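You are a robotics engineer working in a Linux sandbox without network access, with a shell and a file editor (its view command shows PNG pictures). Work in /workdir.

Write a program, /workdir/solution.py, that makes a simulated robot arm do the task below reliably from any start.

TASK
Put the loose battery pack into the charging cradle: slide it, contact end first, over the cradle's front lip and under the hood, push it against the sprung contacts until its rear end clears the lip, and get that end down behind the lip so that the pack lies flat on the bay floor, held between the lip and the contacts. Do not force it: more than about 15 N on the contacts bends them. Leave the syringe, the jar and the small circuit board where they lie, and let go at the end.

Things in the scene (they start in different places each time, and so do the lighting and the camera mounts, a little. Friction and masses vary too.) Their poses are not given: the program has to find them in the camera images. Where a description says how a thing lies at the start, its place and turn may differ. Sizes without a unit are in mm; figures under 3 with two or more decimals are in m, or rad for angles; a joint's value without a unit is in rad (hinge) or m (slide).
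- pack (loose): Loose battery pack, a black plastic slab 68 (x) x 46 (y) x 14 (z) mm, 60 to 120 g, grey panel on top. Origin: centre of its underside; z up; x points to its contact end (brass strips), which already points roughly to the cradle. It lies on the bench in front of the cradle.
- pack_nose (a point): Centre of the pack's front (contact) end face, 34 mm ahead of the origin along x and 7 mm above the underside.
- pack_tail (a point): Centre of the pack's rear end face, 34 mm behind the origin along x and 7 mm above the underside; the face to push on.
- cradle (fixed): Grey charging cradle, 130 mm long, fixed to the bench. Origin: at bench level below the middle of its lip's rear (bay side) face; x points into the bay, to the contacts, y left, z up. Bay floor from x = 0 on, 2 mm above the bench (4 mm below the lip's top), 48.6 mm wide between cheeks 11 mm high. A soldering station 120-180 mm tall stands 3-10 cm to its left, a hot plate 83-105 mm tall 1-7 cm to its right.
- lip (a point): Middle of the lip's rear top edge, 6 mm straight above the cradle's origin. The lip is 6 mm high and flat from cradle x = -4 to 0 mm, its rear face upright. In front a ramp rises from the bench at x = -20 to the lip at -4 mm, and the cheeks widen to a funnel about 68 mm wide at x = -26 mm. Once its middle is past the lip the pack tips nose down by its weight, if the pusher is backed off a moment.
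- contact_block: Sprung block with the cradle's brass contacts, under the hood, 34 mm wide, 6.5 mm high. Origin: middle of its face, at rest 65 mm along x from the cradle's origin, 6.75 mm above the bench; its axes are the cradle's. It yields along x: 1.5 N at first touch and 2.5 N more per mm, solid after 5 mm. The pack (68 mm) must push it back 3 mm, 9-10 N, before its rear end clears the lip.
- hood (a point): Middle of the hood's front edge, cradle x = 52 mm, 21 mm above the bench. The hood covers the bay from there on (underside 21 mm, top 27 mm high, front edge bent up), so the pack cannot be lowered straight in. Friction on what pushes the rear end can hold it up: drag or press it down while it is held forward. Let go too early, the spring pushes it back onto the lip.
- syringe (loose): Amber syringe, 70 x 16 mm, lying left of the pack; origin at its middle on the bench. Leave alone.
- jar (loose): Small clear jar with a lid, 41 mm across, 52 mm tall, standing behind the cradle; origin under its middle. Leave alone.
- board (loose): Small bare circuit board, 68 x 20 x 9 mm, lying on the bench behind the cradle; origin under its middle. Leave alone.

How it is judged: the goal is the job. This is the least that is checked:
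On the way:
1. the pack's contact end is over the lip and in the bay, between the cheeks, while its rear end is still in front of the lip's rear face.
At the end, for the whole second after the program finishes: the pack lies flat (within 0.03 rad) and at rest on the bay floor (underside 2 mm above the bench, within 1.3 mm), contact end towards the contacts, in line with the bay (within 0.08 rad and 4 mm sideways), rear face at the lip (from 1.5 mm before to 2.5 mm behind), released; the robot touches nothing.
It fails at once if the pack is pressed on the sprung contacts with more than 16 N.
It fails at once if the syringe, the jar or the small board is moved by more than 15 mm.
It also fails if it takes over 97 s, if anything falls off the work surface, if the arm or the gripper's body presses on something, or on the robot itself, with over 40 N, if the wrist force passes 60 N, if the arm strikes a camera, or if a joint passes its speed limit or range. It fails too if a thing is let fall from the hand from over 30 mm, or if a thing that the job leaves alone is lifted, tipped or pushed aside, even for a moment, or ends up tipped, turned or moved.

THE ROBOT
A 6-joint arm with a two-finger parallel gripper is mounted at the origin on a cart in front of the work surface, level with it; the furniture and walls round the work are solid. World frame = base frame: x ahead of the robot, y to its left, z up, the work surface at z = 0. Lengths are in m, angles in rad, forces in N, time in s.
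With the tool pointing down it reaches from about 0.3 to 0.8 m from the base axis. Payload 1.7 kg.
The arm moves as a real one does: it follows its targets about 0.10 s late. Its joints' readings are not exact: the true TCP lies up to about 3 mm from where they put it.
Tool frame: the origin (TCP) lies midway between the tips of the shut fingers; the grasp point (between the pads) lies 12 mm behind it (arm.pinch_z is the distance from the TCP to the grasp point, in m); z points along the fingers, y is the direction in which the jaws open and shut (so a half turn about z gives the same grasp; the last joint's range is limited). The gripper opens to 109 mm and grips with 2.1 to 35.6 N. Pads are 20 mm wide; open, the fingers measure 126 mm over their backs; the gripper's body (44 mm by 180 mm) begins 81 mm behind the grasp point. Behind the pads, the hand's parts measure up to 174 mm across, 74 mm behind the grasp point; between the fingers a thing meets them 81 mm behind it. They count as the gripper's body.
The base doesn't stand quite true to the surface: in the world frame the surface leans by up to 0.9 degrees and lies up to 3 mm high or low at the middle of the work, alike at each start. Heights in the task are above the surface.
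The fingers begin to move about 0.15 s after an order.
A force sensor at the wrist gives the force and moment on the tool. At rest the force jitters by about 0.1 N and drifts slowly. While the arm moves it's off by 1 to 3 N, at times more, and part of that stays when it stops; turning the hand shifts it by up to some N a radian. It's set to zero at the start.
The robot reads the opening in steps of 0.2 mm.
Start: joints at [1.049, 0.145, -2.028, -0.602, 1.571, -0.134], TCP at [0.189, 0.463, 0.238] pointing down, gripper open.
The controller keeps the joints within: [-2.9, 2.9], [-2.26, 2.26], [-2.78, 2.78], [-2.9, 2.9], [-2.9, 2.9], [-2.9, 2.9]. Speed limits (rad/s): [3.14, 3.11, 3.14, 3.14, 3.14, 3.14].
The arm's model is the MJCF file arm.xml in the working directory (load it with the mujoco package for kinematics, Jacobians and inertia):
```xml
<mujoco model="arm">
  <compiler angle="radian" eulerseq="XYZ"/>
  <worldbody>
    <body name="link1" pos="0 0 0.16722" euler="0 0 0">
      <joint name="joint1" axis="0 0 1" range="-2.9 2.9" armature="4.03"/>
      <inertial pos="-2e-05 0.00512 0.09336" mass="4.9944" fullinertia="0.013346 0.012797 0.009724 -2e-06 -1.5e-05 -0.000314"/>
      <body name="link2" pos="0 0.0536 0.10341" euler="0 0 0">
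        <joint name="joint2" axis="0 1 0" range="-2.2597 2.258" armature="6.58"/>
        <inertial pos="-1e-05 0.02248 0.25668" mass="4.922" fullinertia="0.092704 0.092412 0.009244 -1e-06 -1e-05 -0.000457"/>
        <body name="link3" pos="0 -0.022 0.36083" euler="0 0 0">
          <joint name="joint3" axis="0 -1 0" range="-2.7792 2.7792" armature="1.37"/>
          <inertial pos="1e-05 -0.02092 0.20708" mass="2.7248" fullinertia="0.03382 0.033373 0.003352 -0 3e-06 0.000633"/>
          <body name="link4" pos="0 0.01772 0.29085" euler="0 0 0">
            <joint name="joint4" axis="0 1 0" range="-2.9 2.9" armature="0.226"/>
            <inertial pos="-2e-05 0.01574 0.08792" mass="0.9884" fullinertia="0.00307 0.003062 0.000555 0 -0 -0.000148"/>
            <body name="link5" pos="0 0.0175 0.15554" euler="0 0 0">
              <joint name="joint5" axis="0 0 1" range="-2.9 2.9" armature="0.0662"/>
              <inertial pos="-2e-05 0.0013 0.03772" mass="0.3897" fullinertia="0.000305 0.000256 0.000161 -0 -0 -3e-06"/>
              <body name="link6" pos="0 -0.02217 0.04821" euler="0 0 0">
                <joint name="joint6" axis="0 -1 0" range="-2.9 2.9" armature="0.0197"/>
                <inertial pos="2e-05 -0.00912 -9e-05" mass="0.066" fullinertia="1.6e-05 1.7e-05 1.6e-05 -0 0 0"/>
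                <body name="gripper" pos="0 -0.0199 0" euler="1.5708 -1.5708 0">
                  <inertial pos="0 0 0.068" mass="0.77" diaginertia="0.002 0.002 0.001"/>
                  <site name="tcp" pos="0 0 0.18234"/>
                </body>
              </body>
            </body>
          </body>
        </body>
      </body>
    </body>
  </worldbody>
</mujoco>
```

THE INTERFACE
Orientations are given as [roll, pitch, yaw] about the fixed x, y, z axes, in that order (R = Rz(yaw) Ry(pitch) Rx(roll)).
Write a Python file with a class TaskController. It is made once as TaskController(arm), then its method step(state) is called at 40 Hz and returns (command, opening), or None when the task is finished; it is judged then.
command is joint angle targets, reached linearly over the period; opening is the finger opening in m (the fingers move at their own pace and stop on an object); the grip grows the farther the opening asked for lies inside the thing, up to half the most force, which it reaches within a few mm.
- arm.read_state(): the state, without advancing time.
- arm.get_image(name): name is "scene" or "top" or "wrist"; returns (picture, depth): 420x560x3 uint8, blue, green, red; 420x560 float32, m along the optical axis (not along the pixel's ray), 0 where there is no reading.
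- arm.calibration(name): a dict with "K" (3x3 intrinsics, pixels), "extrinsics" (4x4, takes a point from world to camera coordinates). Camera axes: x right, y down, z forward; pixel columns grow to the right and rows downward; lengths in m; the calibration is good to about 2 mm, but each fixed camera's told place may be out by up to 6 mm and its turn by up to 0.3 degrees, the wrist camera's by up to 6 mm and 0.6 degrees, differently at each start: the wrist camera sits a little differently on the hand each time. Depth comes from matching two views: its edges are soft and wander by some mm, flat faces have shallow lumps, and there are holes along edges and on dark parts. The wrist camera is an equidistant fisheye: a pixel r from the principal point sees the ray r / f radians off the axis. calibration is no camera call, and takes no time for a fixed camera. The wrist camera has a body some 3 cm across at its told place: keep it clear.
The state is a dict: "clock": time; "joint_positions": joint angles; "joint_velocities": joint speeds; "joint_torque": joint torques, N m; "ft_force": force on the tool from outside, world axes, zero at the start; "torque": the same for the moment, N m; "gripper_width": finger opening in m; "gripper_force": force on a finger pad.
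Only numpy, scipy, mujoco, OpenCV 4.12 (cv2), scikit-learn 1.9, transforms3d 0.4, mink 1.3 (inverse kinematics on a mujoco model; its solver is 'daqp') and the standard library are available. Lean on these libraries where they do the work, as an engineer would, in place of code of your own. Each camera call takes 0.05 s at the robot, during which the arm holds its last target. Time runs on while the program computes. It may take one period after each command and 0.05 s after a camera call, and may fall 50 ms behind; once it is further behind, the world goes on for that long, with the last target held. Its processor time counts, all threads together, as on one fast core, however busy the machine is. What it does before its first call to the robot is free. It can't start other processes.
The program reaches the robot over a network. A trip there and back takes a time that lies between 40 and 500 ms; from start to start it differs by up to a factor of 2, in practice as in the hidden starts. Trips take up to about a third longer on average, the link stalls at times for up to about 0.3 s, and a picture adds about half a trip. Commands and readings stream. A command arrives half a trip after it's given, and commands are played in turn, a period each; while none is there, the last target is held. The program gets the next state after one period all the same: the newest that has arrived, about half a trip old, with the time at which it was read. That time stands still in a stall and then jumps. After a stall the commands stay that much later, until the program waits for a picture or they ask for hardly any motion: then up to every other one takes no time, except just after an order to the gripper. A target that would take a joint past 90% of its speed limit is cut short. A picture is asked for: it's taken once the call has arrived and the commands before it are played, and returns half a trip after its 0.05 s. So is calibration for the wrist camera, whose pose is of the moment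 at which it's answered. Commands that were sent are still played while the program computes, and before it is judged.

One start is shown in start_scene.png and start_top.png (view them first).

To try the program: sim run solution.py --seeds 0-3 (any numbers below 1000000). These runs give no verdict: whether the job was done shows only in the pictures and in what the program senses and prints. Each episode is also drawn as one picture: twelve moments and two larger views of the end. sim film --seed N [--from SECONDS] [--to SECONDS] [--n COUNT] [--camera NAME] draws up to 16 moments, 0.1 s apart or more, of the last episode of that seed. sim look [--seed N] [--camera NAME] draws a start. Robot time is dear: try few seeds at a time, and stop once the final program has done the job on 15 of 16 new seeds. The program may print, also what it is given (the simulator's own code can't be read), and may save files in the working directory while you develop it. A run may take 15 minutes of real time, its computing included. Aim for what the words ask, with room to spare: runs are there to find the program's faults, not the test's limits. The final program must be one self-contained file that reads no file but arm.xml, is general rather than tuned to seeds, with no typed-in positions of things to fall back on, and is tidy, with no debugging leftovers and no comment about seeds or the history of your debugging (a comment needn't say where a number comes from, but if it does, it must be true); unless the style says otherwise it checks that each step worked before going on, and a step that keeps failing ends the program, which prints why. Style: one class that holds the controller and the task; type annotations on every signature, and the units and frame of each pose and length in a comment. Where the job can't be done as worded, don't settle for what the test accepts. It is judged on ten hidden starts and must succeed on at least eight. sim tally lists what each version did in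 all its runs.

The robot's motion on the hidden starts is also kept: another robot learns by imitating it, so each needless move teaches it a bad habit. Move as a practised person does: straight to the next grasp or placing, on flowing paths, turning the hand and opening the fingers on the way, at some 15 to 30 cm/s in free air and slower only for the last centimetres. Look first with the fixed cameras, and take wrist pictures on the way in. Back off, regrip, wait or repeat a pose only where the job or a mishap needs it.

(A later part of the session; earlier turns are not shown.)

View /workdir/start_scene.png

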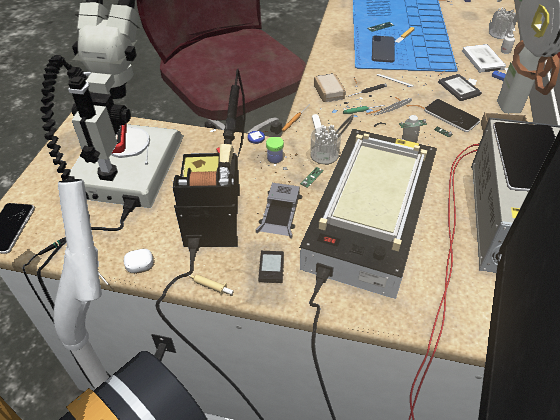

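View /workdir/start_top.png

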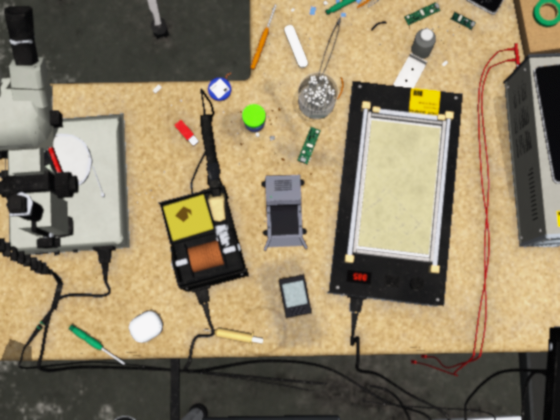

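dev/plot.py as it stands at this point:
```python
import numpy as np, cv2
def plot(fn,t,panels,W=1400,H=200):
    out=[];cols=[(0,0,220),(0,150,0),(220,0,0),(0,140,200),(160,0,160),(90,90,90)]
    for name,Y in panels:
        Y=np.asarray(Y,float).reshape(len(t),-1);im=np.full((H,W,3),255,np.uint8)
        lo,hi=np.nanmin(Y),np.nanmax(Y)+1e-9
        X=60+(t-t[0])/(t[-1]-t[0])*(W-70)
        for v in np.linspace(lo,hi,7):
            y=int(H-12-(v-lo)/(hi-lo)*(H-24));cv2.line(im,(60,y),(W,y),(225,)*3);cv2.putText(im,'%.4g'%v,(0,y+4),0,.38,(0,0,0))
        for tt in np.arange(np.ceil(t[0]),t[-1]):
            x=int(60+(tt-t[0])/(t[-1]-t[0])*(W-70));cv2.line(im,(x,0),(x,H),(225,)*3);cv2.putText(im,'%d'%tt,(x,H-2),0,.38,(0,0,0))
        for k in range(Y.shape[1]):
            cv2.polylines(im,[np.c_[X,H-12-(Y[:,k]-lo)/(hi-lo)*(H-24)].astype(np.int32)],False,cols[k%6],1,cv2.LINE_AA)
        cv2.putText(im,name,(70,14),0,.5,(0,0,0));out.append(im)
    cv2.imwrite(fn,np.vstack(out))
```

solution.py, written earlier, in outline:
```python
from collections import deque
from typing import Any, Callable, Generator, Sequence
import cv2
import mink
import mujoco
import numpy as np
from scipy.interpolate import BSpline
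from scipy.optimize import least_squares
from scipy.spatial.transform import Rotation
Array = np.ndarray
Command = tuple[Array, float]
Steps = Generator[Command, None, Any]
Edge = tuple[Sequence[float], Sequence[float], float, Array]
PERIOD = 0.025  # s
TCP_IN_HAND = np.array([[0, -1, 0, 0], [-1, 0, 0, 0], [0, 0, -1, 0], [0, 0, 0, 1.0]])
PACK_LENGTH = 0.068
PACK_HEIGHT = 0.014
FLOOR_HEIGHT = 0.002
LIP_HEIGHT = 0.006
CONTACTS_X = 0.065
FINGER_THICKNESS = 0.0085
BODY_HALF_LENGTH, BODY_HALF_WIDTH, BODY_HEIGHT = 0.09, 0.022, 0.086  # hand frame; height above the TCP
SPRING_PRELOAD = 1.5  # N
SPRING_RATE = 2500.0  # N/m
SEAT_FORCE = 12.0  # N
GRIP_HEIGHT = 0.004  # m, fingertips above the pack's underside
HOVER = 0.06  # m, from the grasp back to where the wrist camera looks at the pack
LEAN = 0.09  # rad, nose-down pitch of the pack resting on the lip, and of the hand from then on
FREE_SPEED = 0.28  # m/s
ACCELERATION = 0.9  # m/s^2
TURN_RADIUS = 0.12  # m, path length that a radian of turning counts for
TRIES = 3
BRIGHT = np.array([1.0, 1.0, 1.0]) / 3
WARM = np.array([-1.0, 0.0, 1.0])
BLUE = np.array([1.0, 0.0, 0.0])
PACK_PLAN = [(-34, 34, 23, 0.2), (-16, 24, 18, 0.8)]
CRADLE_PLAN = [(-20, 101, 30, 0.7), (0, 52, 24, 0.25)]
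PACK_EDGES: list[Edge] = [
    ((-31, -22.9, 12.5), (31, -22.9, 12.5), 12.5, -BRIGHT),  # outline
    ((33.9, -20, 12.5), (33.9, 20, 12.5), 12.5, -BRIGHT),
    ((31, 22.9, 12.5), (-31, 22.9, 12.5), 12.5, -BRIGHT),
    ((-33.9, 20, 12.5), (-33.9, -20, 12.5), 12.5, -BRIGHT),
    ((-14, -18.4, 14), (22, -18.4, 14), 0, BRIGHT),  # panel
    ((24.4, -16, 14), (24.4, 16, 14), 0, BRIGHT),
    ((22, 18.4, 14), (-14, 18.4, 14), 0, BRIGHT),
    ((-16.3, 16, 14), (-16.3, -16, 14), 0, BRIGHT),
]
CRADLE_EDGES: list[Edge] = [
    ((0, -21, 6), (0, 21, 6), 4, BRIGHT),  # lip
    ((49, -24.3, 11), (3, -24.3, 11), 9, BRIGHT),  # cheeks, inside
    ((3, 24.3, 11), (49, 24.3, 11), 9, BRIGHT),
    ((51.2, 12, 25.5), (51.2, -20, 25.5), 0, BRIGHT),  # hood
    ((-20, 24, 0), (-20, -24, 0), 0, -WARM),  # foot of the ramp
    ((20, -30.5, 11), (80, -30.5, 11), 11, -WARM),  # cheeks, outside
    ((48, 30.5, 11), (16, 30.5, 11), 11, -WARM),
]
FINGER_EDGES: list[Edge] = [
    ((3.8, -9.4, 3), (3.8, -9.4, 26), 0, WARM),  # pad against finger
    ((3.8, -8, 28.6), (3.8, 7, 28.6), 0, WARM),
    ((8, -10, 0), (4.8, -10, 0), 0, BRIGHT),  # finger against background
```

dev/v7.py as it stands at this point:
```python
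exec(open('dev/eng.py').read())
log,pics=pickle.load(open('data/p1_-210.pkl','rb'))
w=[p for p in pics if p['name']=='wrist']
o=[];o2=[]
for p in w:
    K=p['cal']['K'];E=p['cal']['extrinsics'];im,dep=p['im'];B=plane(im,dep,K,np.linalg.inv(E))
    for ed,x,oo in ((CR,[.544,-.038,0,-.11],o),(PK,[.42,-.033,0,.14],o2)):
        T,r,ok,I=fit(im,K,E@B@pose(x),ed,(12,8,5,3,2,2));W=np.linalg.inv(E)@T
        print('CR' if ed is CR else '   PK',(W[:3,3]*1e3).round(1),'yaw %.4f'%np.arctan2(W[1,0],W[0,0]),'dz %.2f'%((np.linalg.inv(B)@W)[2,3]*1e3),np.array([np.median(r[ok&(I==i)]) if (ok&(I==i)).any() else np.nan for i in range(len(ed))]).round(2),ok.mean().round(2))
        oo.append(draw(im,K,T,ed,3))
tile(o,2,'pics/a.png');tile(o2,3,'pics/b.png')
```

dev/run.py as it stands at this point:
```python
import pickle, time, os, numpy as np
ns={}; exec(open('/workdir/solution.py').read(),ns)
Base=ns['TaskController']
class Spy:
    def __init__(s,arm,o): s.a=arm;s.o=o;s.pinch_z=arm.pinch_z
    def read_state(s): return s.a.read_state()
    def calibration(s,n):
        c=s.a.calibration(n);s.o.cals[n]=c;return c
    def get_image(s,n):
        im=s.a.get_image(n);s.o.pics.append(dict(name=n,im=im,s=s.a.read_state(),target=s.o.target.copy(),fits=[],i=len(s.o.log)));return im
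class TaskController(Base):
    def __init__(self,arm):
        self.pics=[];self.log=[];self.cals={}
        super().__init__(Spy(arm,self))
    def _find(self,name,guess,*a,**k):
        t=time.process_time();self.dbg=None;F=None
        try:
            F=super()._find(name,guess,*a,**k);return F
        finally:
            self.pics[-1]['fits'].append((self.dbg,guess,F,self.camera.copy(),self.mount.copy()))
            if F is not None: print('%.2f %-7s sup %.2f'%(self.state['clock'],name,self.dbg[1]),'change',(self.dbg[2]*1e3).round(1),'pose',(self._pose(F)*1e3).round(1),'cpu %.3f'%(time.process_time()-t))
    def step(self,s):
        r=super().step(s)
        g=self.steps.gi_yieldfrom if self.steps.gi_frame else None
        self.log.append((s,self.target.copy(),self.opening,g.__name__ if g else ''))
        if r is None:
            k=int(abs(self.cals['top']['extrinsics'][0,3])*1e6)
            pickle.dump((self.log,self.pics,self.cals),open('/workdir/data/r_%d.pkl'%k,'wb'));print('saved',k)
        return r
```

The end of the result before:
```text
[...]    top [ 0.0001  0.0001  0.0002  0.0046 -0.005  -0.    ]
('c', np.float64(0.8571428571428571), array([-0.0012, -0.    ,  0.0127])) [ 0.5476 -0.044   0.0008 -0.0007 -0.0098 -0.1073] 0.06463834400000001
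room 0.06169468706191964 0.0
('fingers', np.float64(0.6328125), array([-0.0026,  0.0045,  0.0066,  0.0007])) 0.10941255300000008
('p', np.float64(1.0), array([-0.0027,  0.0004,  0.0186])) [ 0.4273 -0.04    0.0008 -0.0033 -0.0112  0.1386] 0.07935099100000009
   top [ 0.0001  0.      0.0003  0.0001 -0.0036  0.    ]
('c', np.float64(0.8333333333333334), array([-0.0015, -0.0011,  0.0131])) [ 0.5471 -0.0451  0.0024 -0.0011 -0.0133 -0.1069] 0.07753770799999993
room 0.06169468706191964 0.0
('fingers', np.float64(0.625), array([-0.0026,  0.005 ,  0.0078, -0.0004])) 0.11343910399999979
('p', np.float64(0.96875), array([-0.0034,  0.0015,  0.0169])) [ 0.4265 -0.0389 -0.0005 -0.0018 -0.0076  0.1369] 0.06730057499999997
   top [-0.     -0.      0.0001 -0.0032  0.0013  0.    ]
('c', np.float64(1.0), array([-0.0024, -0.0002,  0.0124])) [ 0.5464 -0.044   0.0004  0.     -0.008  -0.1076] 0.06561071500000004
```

```bash
cd /workdir; sim run dev/run.py --seeds 0 | tee /tmp/o; python dev/show.py $(grep saved /tmp/o | awk '{print $2}')
```

View /workdir/pics/a.png

View /workdir/pics/b.png

```text
seed 0: ran (21.86 s, 0.28 s of it while the program computed)
  peaks (forces smoothed over 0.04 s; joint_speed as a share of its limit): {'wrist_N': 13.06, 'joint_speed': 0.5}
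  printed:
    room 0.06169468706191964 0.0
    4.45 fingers sup 0.63 change [-2.7  4.8  6.3  0.1] pose [428.3 -36.2  65.4  -1.2  -3.  125.8] cpu 0.032
    4.45 pack    sup 1.00 change [-2.4  0.3 18.2] pose [427.6 -40.    1.1  -2.6 -12.8 138.2] cpu 0.016
    7.12 pack    sup 0.86 change [-0.2 -0.2 -1.4] pose [ 484.7  -38.1   30.7   -5.2   94.3 -122.4] cpu 0.012
    7.12 cradle  sup 0.81 change [-1.1  0.4 13.4] pose [ 5.453e+02 -4.370e+01 -5.000e-01 -2.000e+00 -6.600e+00 -1.066e+02] cpu 0.015
    9.98 pack    sup 0.78 change [-0.3 -1.3 -5.3] pose [ 5.451e+02 -4.490e+01  6.700e+00 -1.000e-01  1.112e+02 -1.122e+02] cpu 0.008
    20.47 cradle  sup 0.56 change [ 1.7 -0.3  0.7] pose [ 5.470e+02 -4.410e+01  3.000e-01 -2.400e+00 -8.200e+00 -1.059e+02] cpu 0.008
    20.47 pack    sup 0.62 change [-2.6 -0.3 -3. ] pose [ 577.4  -47.6    4.8   -1.1   49.6 -109.1] cpu 0.008
    [ 3.0618e+01 -2.3250e-01  4.2212e+00  1.3000e-03  5.7900e-02 -3.0000e-03]
    The pack is seated.
    saved 2107
seed 0 drawn, picture: /workdir/pics/film_6_0.png
1 run
settle [ 1.5004 -0.7115  1.3681]
settle [ 0.1619 -1.0631  0.8582]
settle [ 0.6956  0.565  -0.0651]
settle [-0.1681  0.4837  1.0866]
[('_swing_to', np.float64(0.0)), ('_pick_up', np.float64(4.04)), ('_slide_in', np.float64(5.88)), ('_get_behind', np.float64(8.32)), ('_push_home', np.float64(9.59)), ('_withdraw', np.float64(19.4)), ('', np.float64(20.08))]
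```

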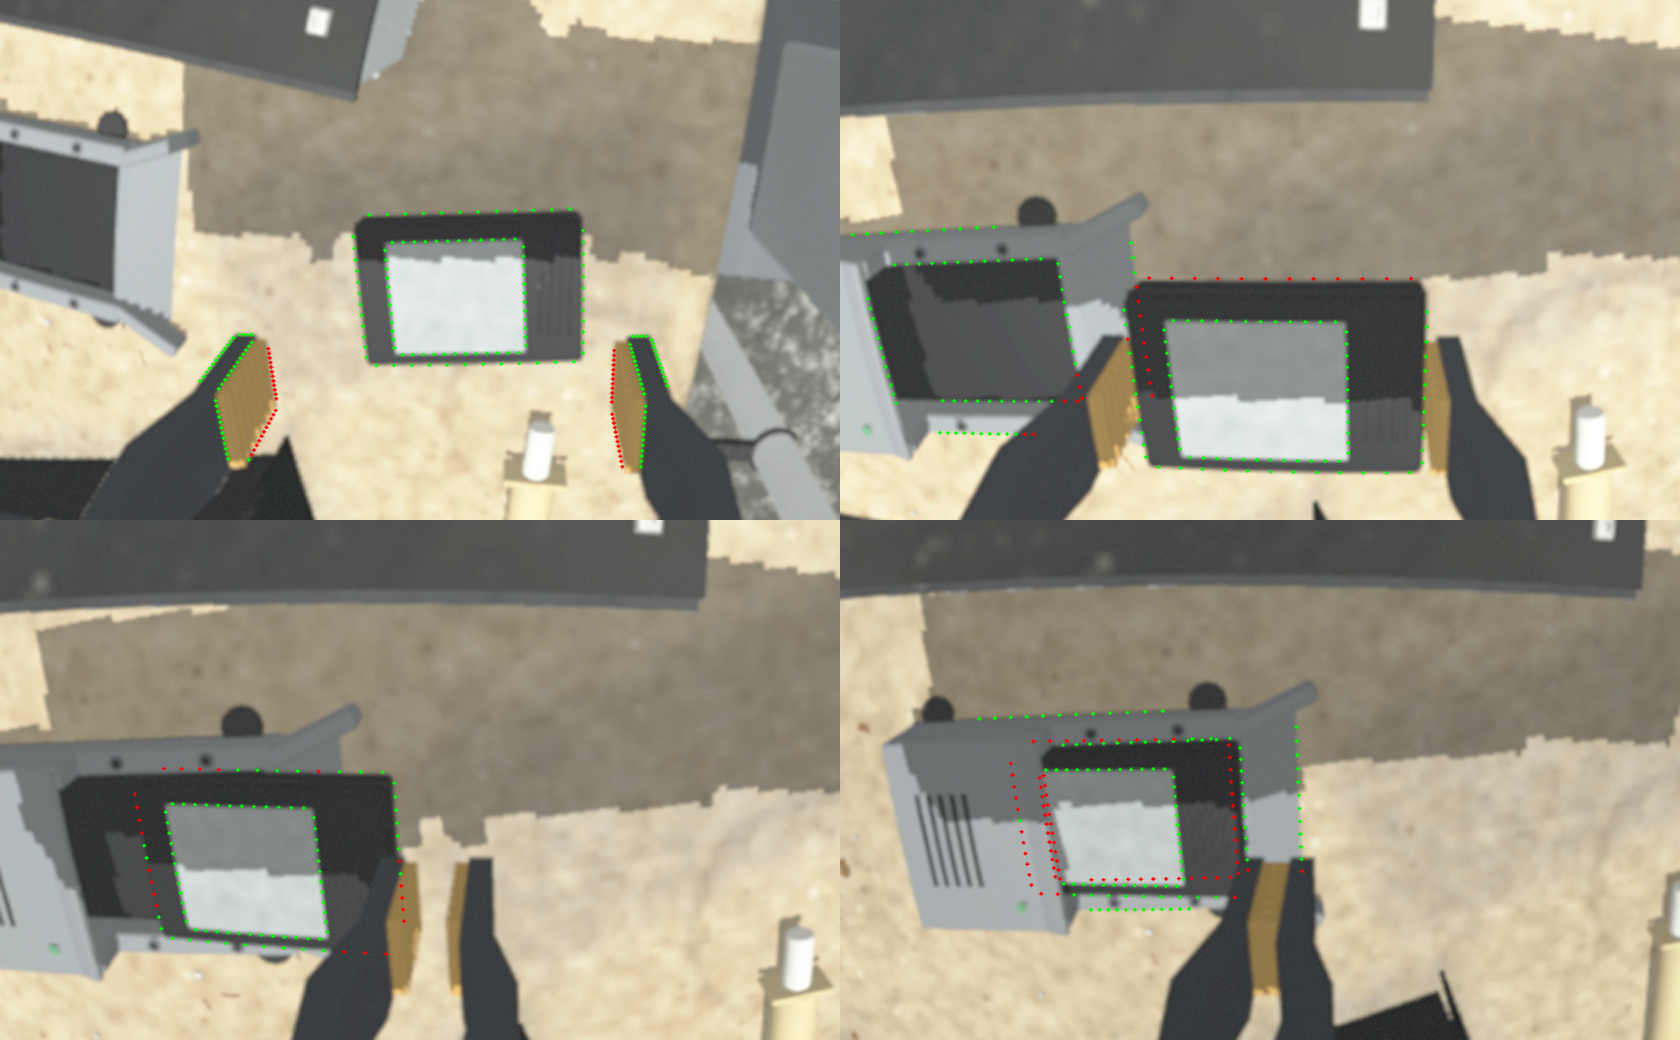

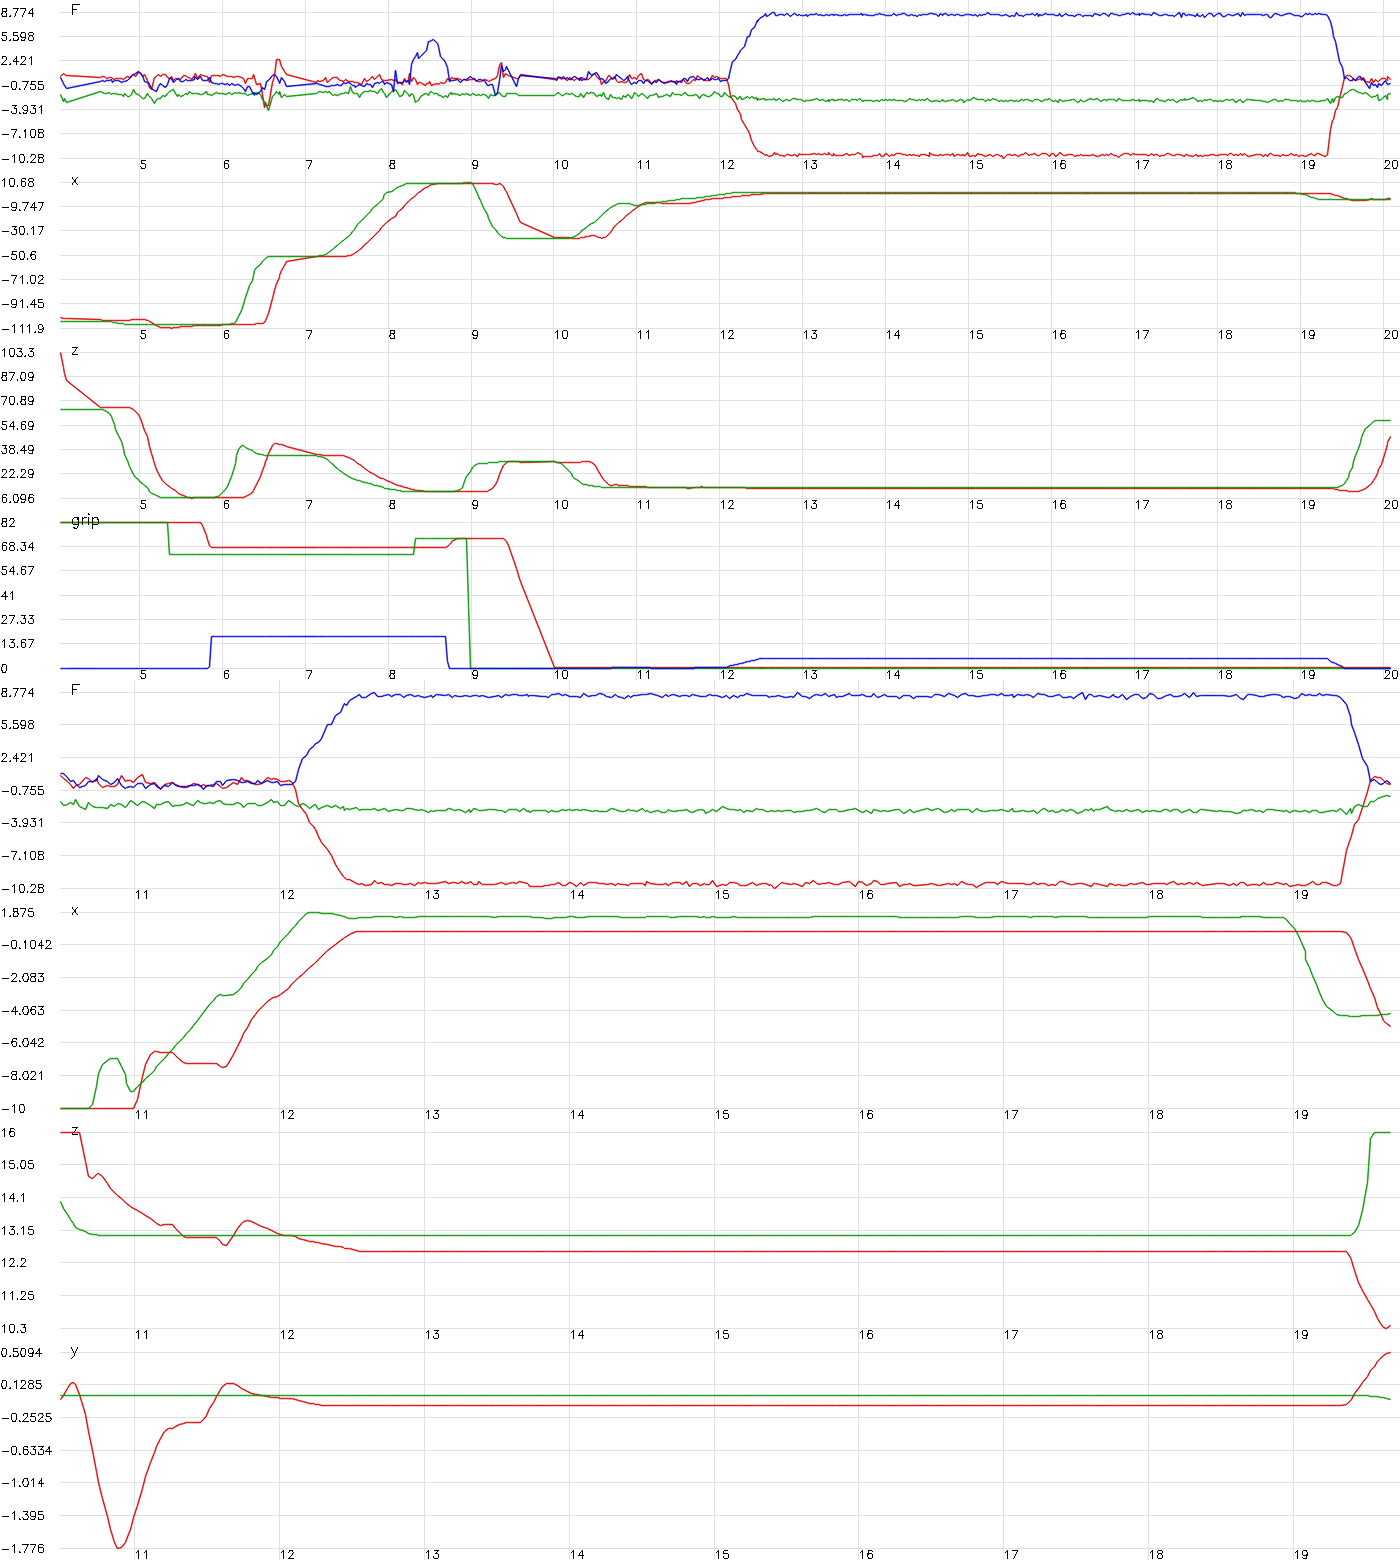

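```bash
cd /workdir; sed -i "s/self.opening,g.__name__ if g else ''))/self.opening,g.__name__ if g else '',self.commanded.q.copy()))/" dev/run.py; cat > dev/v9.py <<'E'
exec(open('dev/eng.py').read())
import sys;sys.path[:0]=['.','dev'];import solution as S;from plot import plot
c=S.TaskController(None)
log,pics,cals=pickle.load(open('data/r_2107.pkl','rb'))
c.commanded.update(log[0][0]['joint_positions']);Q=np.array([c._command(l[1])[0] for l in log])
t=np.array([l[0]['clock'] for l in log]);q=np.array([l[0]['joint_positions'] for l in log]);tau=np.array([l[0]['joint_torque'] for l in log]);F=np.array([l[0]['ft_force'] for l in log])
def bias(q): dd.qpos[:]=q;mujoco.mj_forward(m,dd);return dd.qfrc_bias.copy()
tg=np.array([bias(x) for x in q])
i=np.searchsorted(t,15);dd.qpos[:]=q[i];mujoco.mj_forward(m,dd);J=np.zeros((3,6));mujoco.mj_jacSite(m,dd,J,None,0);print(J,q[i],(Q-q)[i]*1e3,(tau-tg)[i],J.T@(F[i]-[.5,-2,0]),sep='\n')
k=((t>10.2)&(t<13.2))|(t>18.8);tt=np.arange(k.sum())*.025
L=11;Qd=np.r_[np.repeat(Q[:1],L,0),Q[:-L]]
P=[]
for j in (1,2,3): P+=[('q%d mrad'%(j+1),np.clip((np.c_[q[k,j],Qd[k,j]]-q[i,j])*1e3,-25,25)),('tau',(tau-tg)[k,j])]
plot('pics/a.png',tt,[('F',F[k])]+P,H=170)
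X=np.array([fk(x)[:3,3] for x in q])
for j in np.nonzero(((t>11.9)&(t<12.6))|((t>19.2)&(t<19.7)))[0]:print('%.2f'%t[j],((X[j]-X[i])*1e3).round(2),F[j].round(1),round(log[j][0]['gripper_force'],2),log[j][0]['gripper_width'])
E
python dev/v9.py
```

View /workdir/pics/a.png

```text
[[ 0.0429 -0.2527  0.5045 -0.2362  0.0443 -0.    ]
 [ 0.5375  0.0511 -0.1021  0.0478  0.22   -0.    ]
 [-0.     -0.5353  0.282  -0.1839 -0.0023  0.    ]]
[-0.1996  0.7784 -2.0192 -1.1414  1.5604  1.4782]
[ 0.0958  0.3162  0.9961 -1.8359  0.6378  0.1387]
[ 5.5879 10.0174  5.6502  1.32    0.195   0.6553]
[-0.3191 -1.6978 -3.1859  1.0576 -0.4421  0.    ]
11.92 [-4.17  0.55  0.59] [ 0.2 -2.   0.1] 0.08 0.000474
11.94 [-4.03  0.52  0.55] [ 0.1 -1.7  0. ] 0.08 0.000474
11.96 [-3.97  0.52  0.52] [ 0.2 -2.  -0. ] 0.09 0.000474
11.98 [-3.88  0.5   0.48] [ 0.  -1.9  0.1] 0.09 0.000474
12.01 [-3.77  0.49  0.44] [-0.1 -2.3 -0.3] 0.09 0.000474
12.03 [-3.61  0.47  0.41] [-0.2 -2.2 -0.2] 0.09 0.000474
12.06 [-3.4   0.45  0.41] [-0.1 -1.7 -0.2] 0.08 0.000474
12.08 [-3.15  0.42  0.41] [-0.1 -2.  -0.2] 0.06 0.000474
12.11 [-2.91  0.37  0.4 ] [-0.9 -2.2  0.1] 0.59 0.000474
12.13 [-2.75  0.35  0.33] [-2.4 -2.1  1.3] 1.19 0.000474
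12.16 [-2.57  0.32  0.3 ] [-2.9 -1.8  2.3] 1.52 0.000474
12.18 [-2.36  0.29  0.29] [-3.4 -1.9  2.6] 1.77 0.000474
12.21 [-2.16  0.26  0.27] [-4.2 -2.2  3.1] 2.06 0.000474
12.23 [-1.96  0.23  0.25] [-4.5 -1.8  3.5] 2.35 0.000474
12.25 [-1.83  0.21  0.23] [-4.9 -1.7  3.7] 2.54 0.000474
12.27 [-1.69  0.19  0.22] [-5.6 -2.1  3.8] 2.73 0.000474
12.29 [-1.49  0.16  0.2 ] [-6.1 -1.8  4.3] 3.03 0.000474
12.33 [-1.15  0.12  0.17] [-6.8 -1.5  5.6] 3.55 0.000474
12.36 [-0.96  0.1   0.15] [-7.3 -1.7  5.6] 3.86 0.000474
12.38 [-0.78  0.08  0.13] [-8.2 -1.4  6.4] 4.14 0.000474
12.42 [-0.55  0.06  0.11] [-9.1 -1.6  6.7] 4.49 0.000474
12.44 [-0.39  0.04  0.09] [-9.5 -1.3  7.4] 4.74 0.000474
12.45 [-0.33  0.03  0.08] [-9.6 -1.7  7.6] 4.81 0.000474
12.46 [-0.28  0.03  0.08] [-9.7 -1.5  7.4] 4.88 0.000474
12.48 [-0.14  0.01  0.06] [-9.7 -1.6  7.9] 5.08 0.000474
12.53 [-0.01 -0.    0.01] [-10.1  -1.4   8.3] 5.37 0.000474
12.55 [ 0. -0.  0.] [-10.2  -1.7   8.5] 5.41 0.000474
12.57 [ 0. -0. -0.] [-10.1  -1.6   8.2] 5.35 0.000474
12.59 [-0. -0. -0.] [-10.3  -1.6   8.2] 5.34 0.000474
19.23 [ 0. -0.  0.] [-10.1  -1.8   8.5] 5.35 0.000474
19.27 [ 0. -0.  0.] [-10.3  -1.7   8.4] 5.35 0.000474
19.30 [ 0. -0.  0.] [-10.3  -1.7   8.4] 5.35 0.000474
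19.32 [-0. -0. -0.] [-10.1  -1.5   8.2] 5.35 0.000474
19.37 [-0.07  0.02 -0.02] [-7.  -2.4  7.5] 3.67 0.000474
19.39 [-0.34  0.09 -0.18] [-5.7 -1.9  6.4] 3.08 0.000474
19.40 [-0.47  0.12 -0.26] [-5.5 -2.4  5.6] 2.97 0.000474
19.43 [-1.01  0.24 -0.56] [-4.4 -1.9  4.8] 2.45 0.000474
19.45 [-1.65  0.37 -0.91] [-3.9 -1.8  3.6] 1.86 0.000474
19.48 [-2.19  0.49 -1.14] [-2.7 -2.1  2.3] 1.34 0.000474
19.51 [-2.87  0.64 -1.38] [-1.2 -2.2  1.5] 0.7 0.000474
19.53 [-3.38  0.77 -1.55] [-0.  -1.9  0.1] 0.0 0.000474
19.56 [-3.92  0.87 -1.75] [ 0.3 -1.9  0.2] 0.0 0.000474
19.58 [-4.48  0.99 -1.96] [ 0.3 -1.6 -0. ] 0.0 0.000474
19.60 [-4.83  1.06 -2.11] [ 0.3 -1.5 -0.2] 0.0 0.000474
19.62 [-5.26  1.15 -2.23] [ 0.  -1.4 -0.1] 0.0 0.000474
19.64 [-5.46  1.19 -2.24] [-0.2 -1.3  0.1] 0.0 0.000474
19.67 [-5.64  1.22 -2.16] [-0.4 -1.4 -0.1] 0.0 0.000474
```

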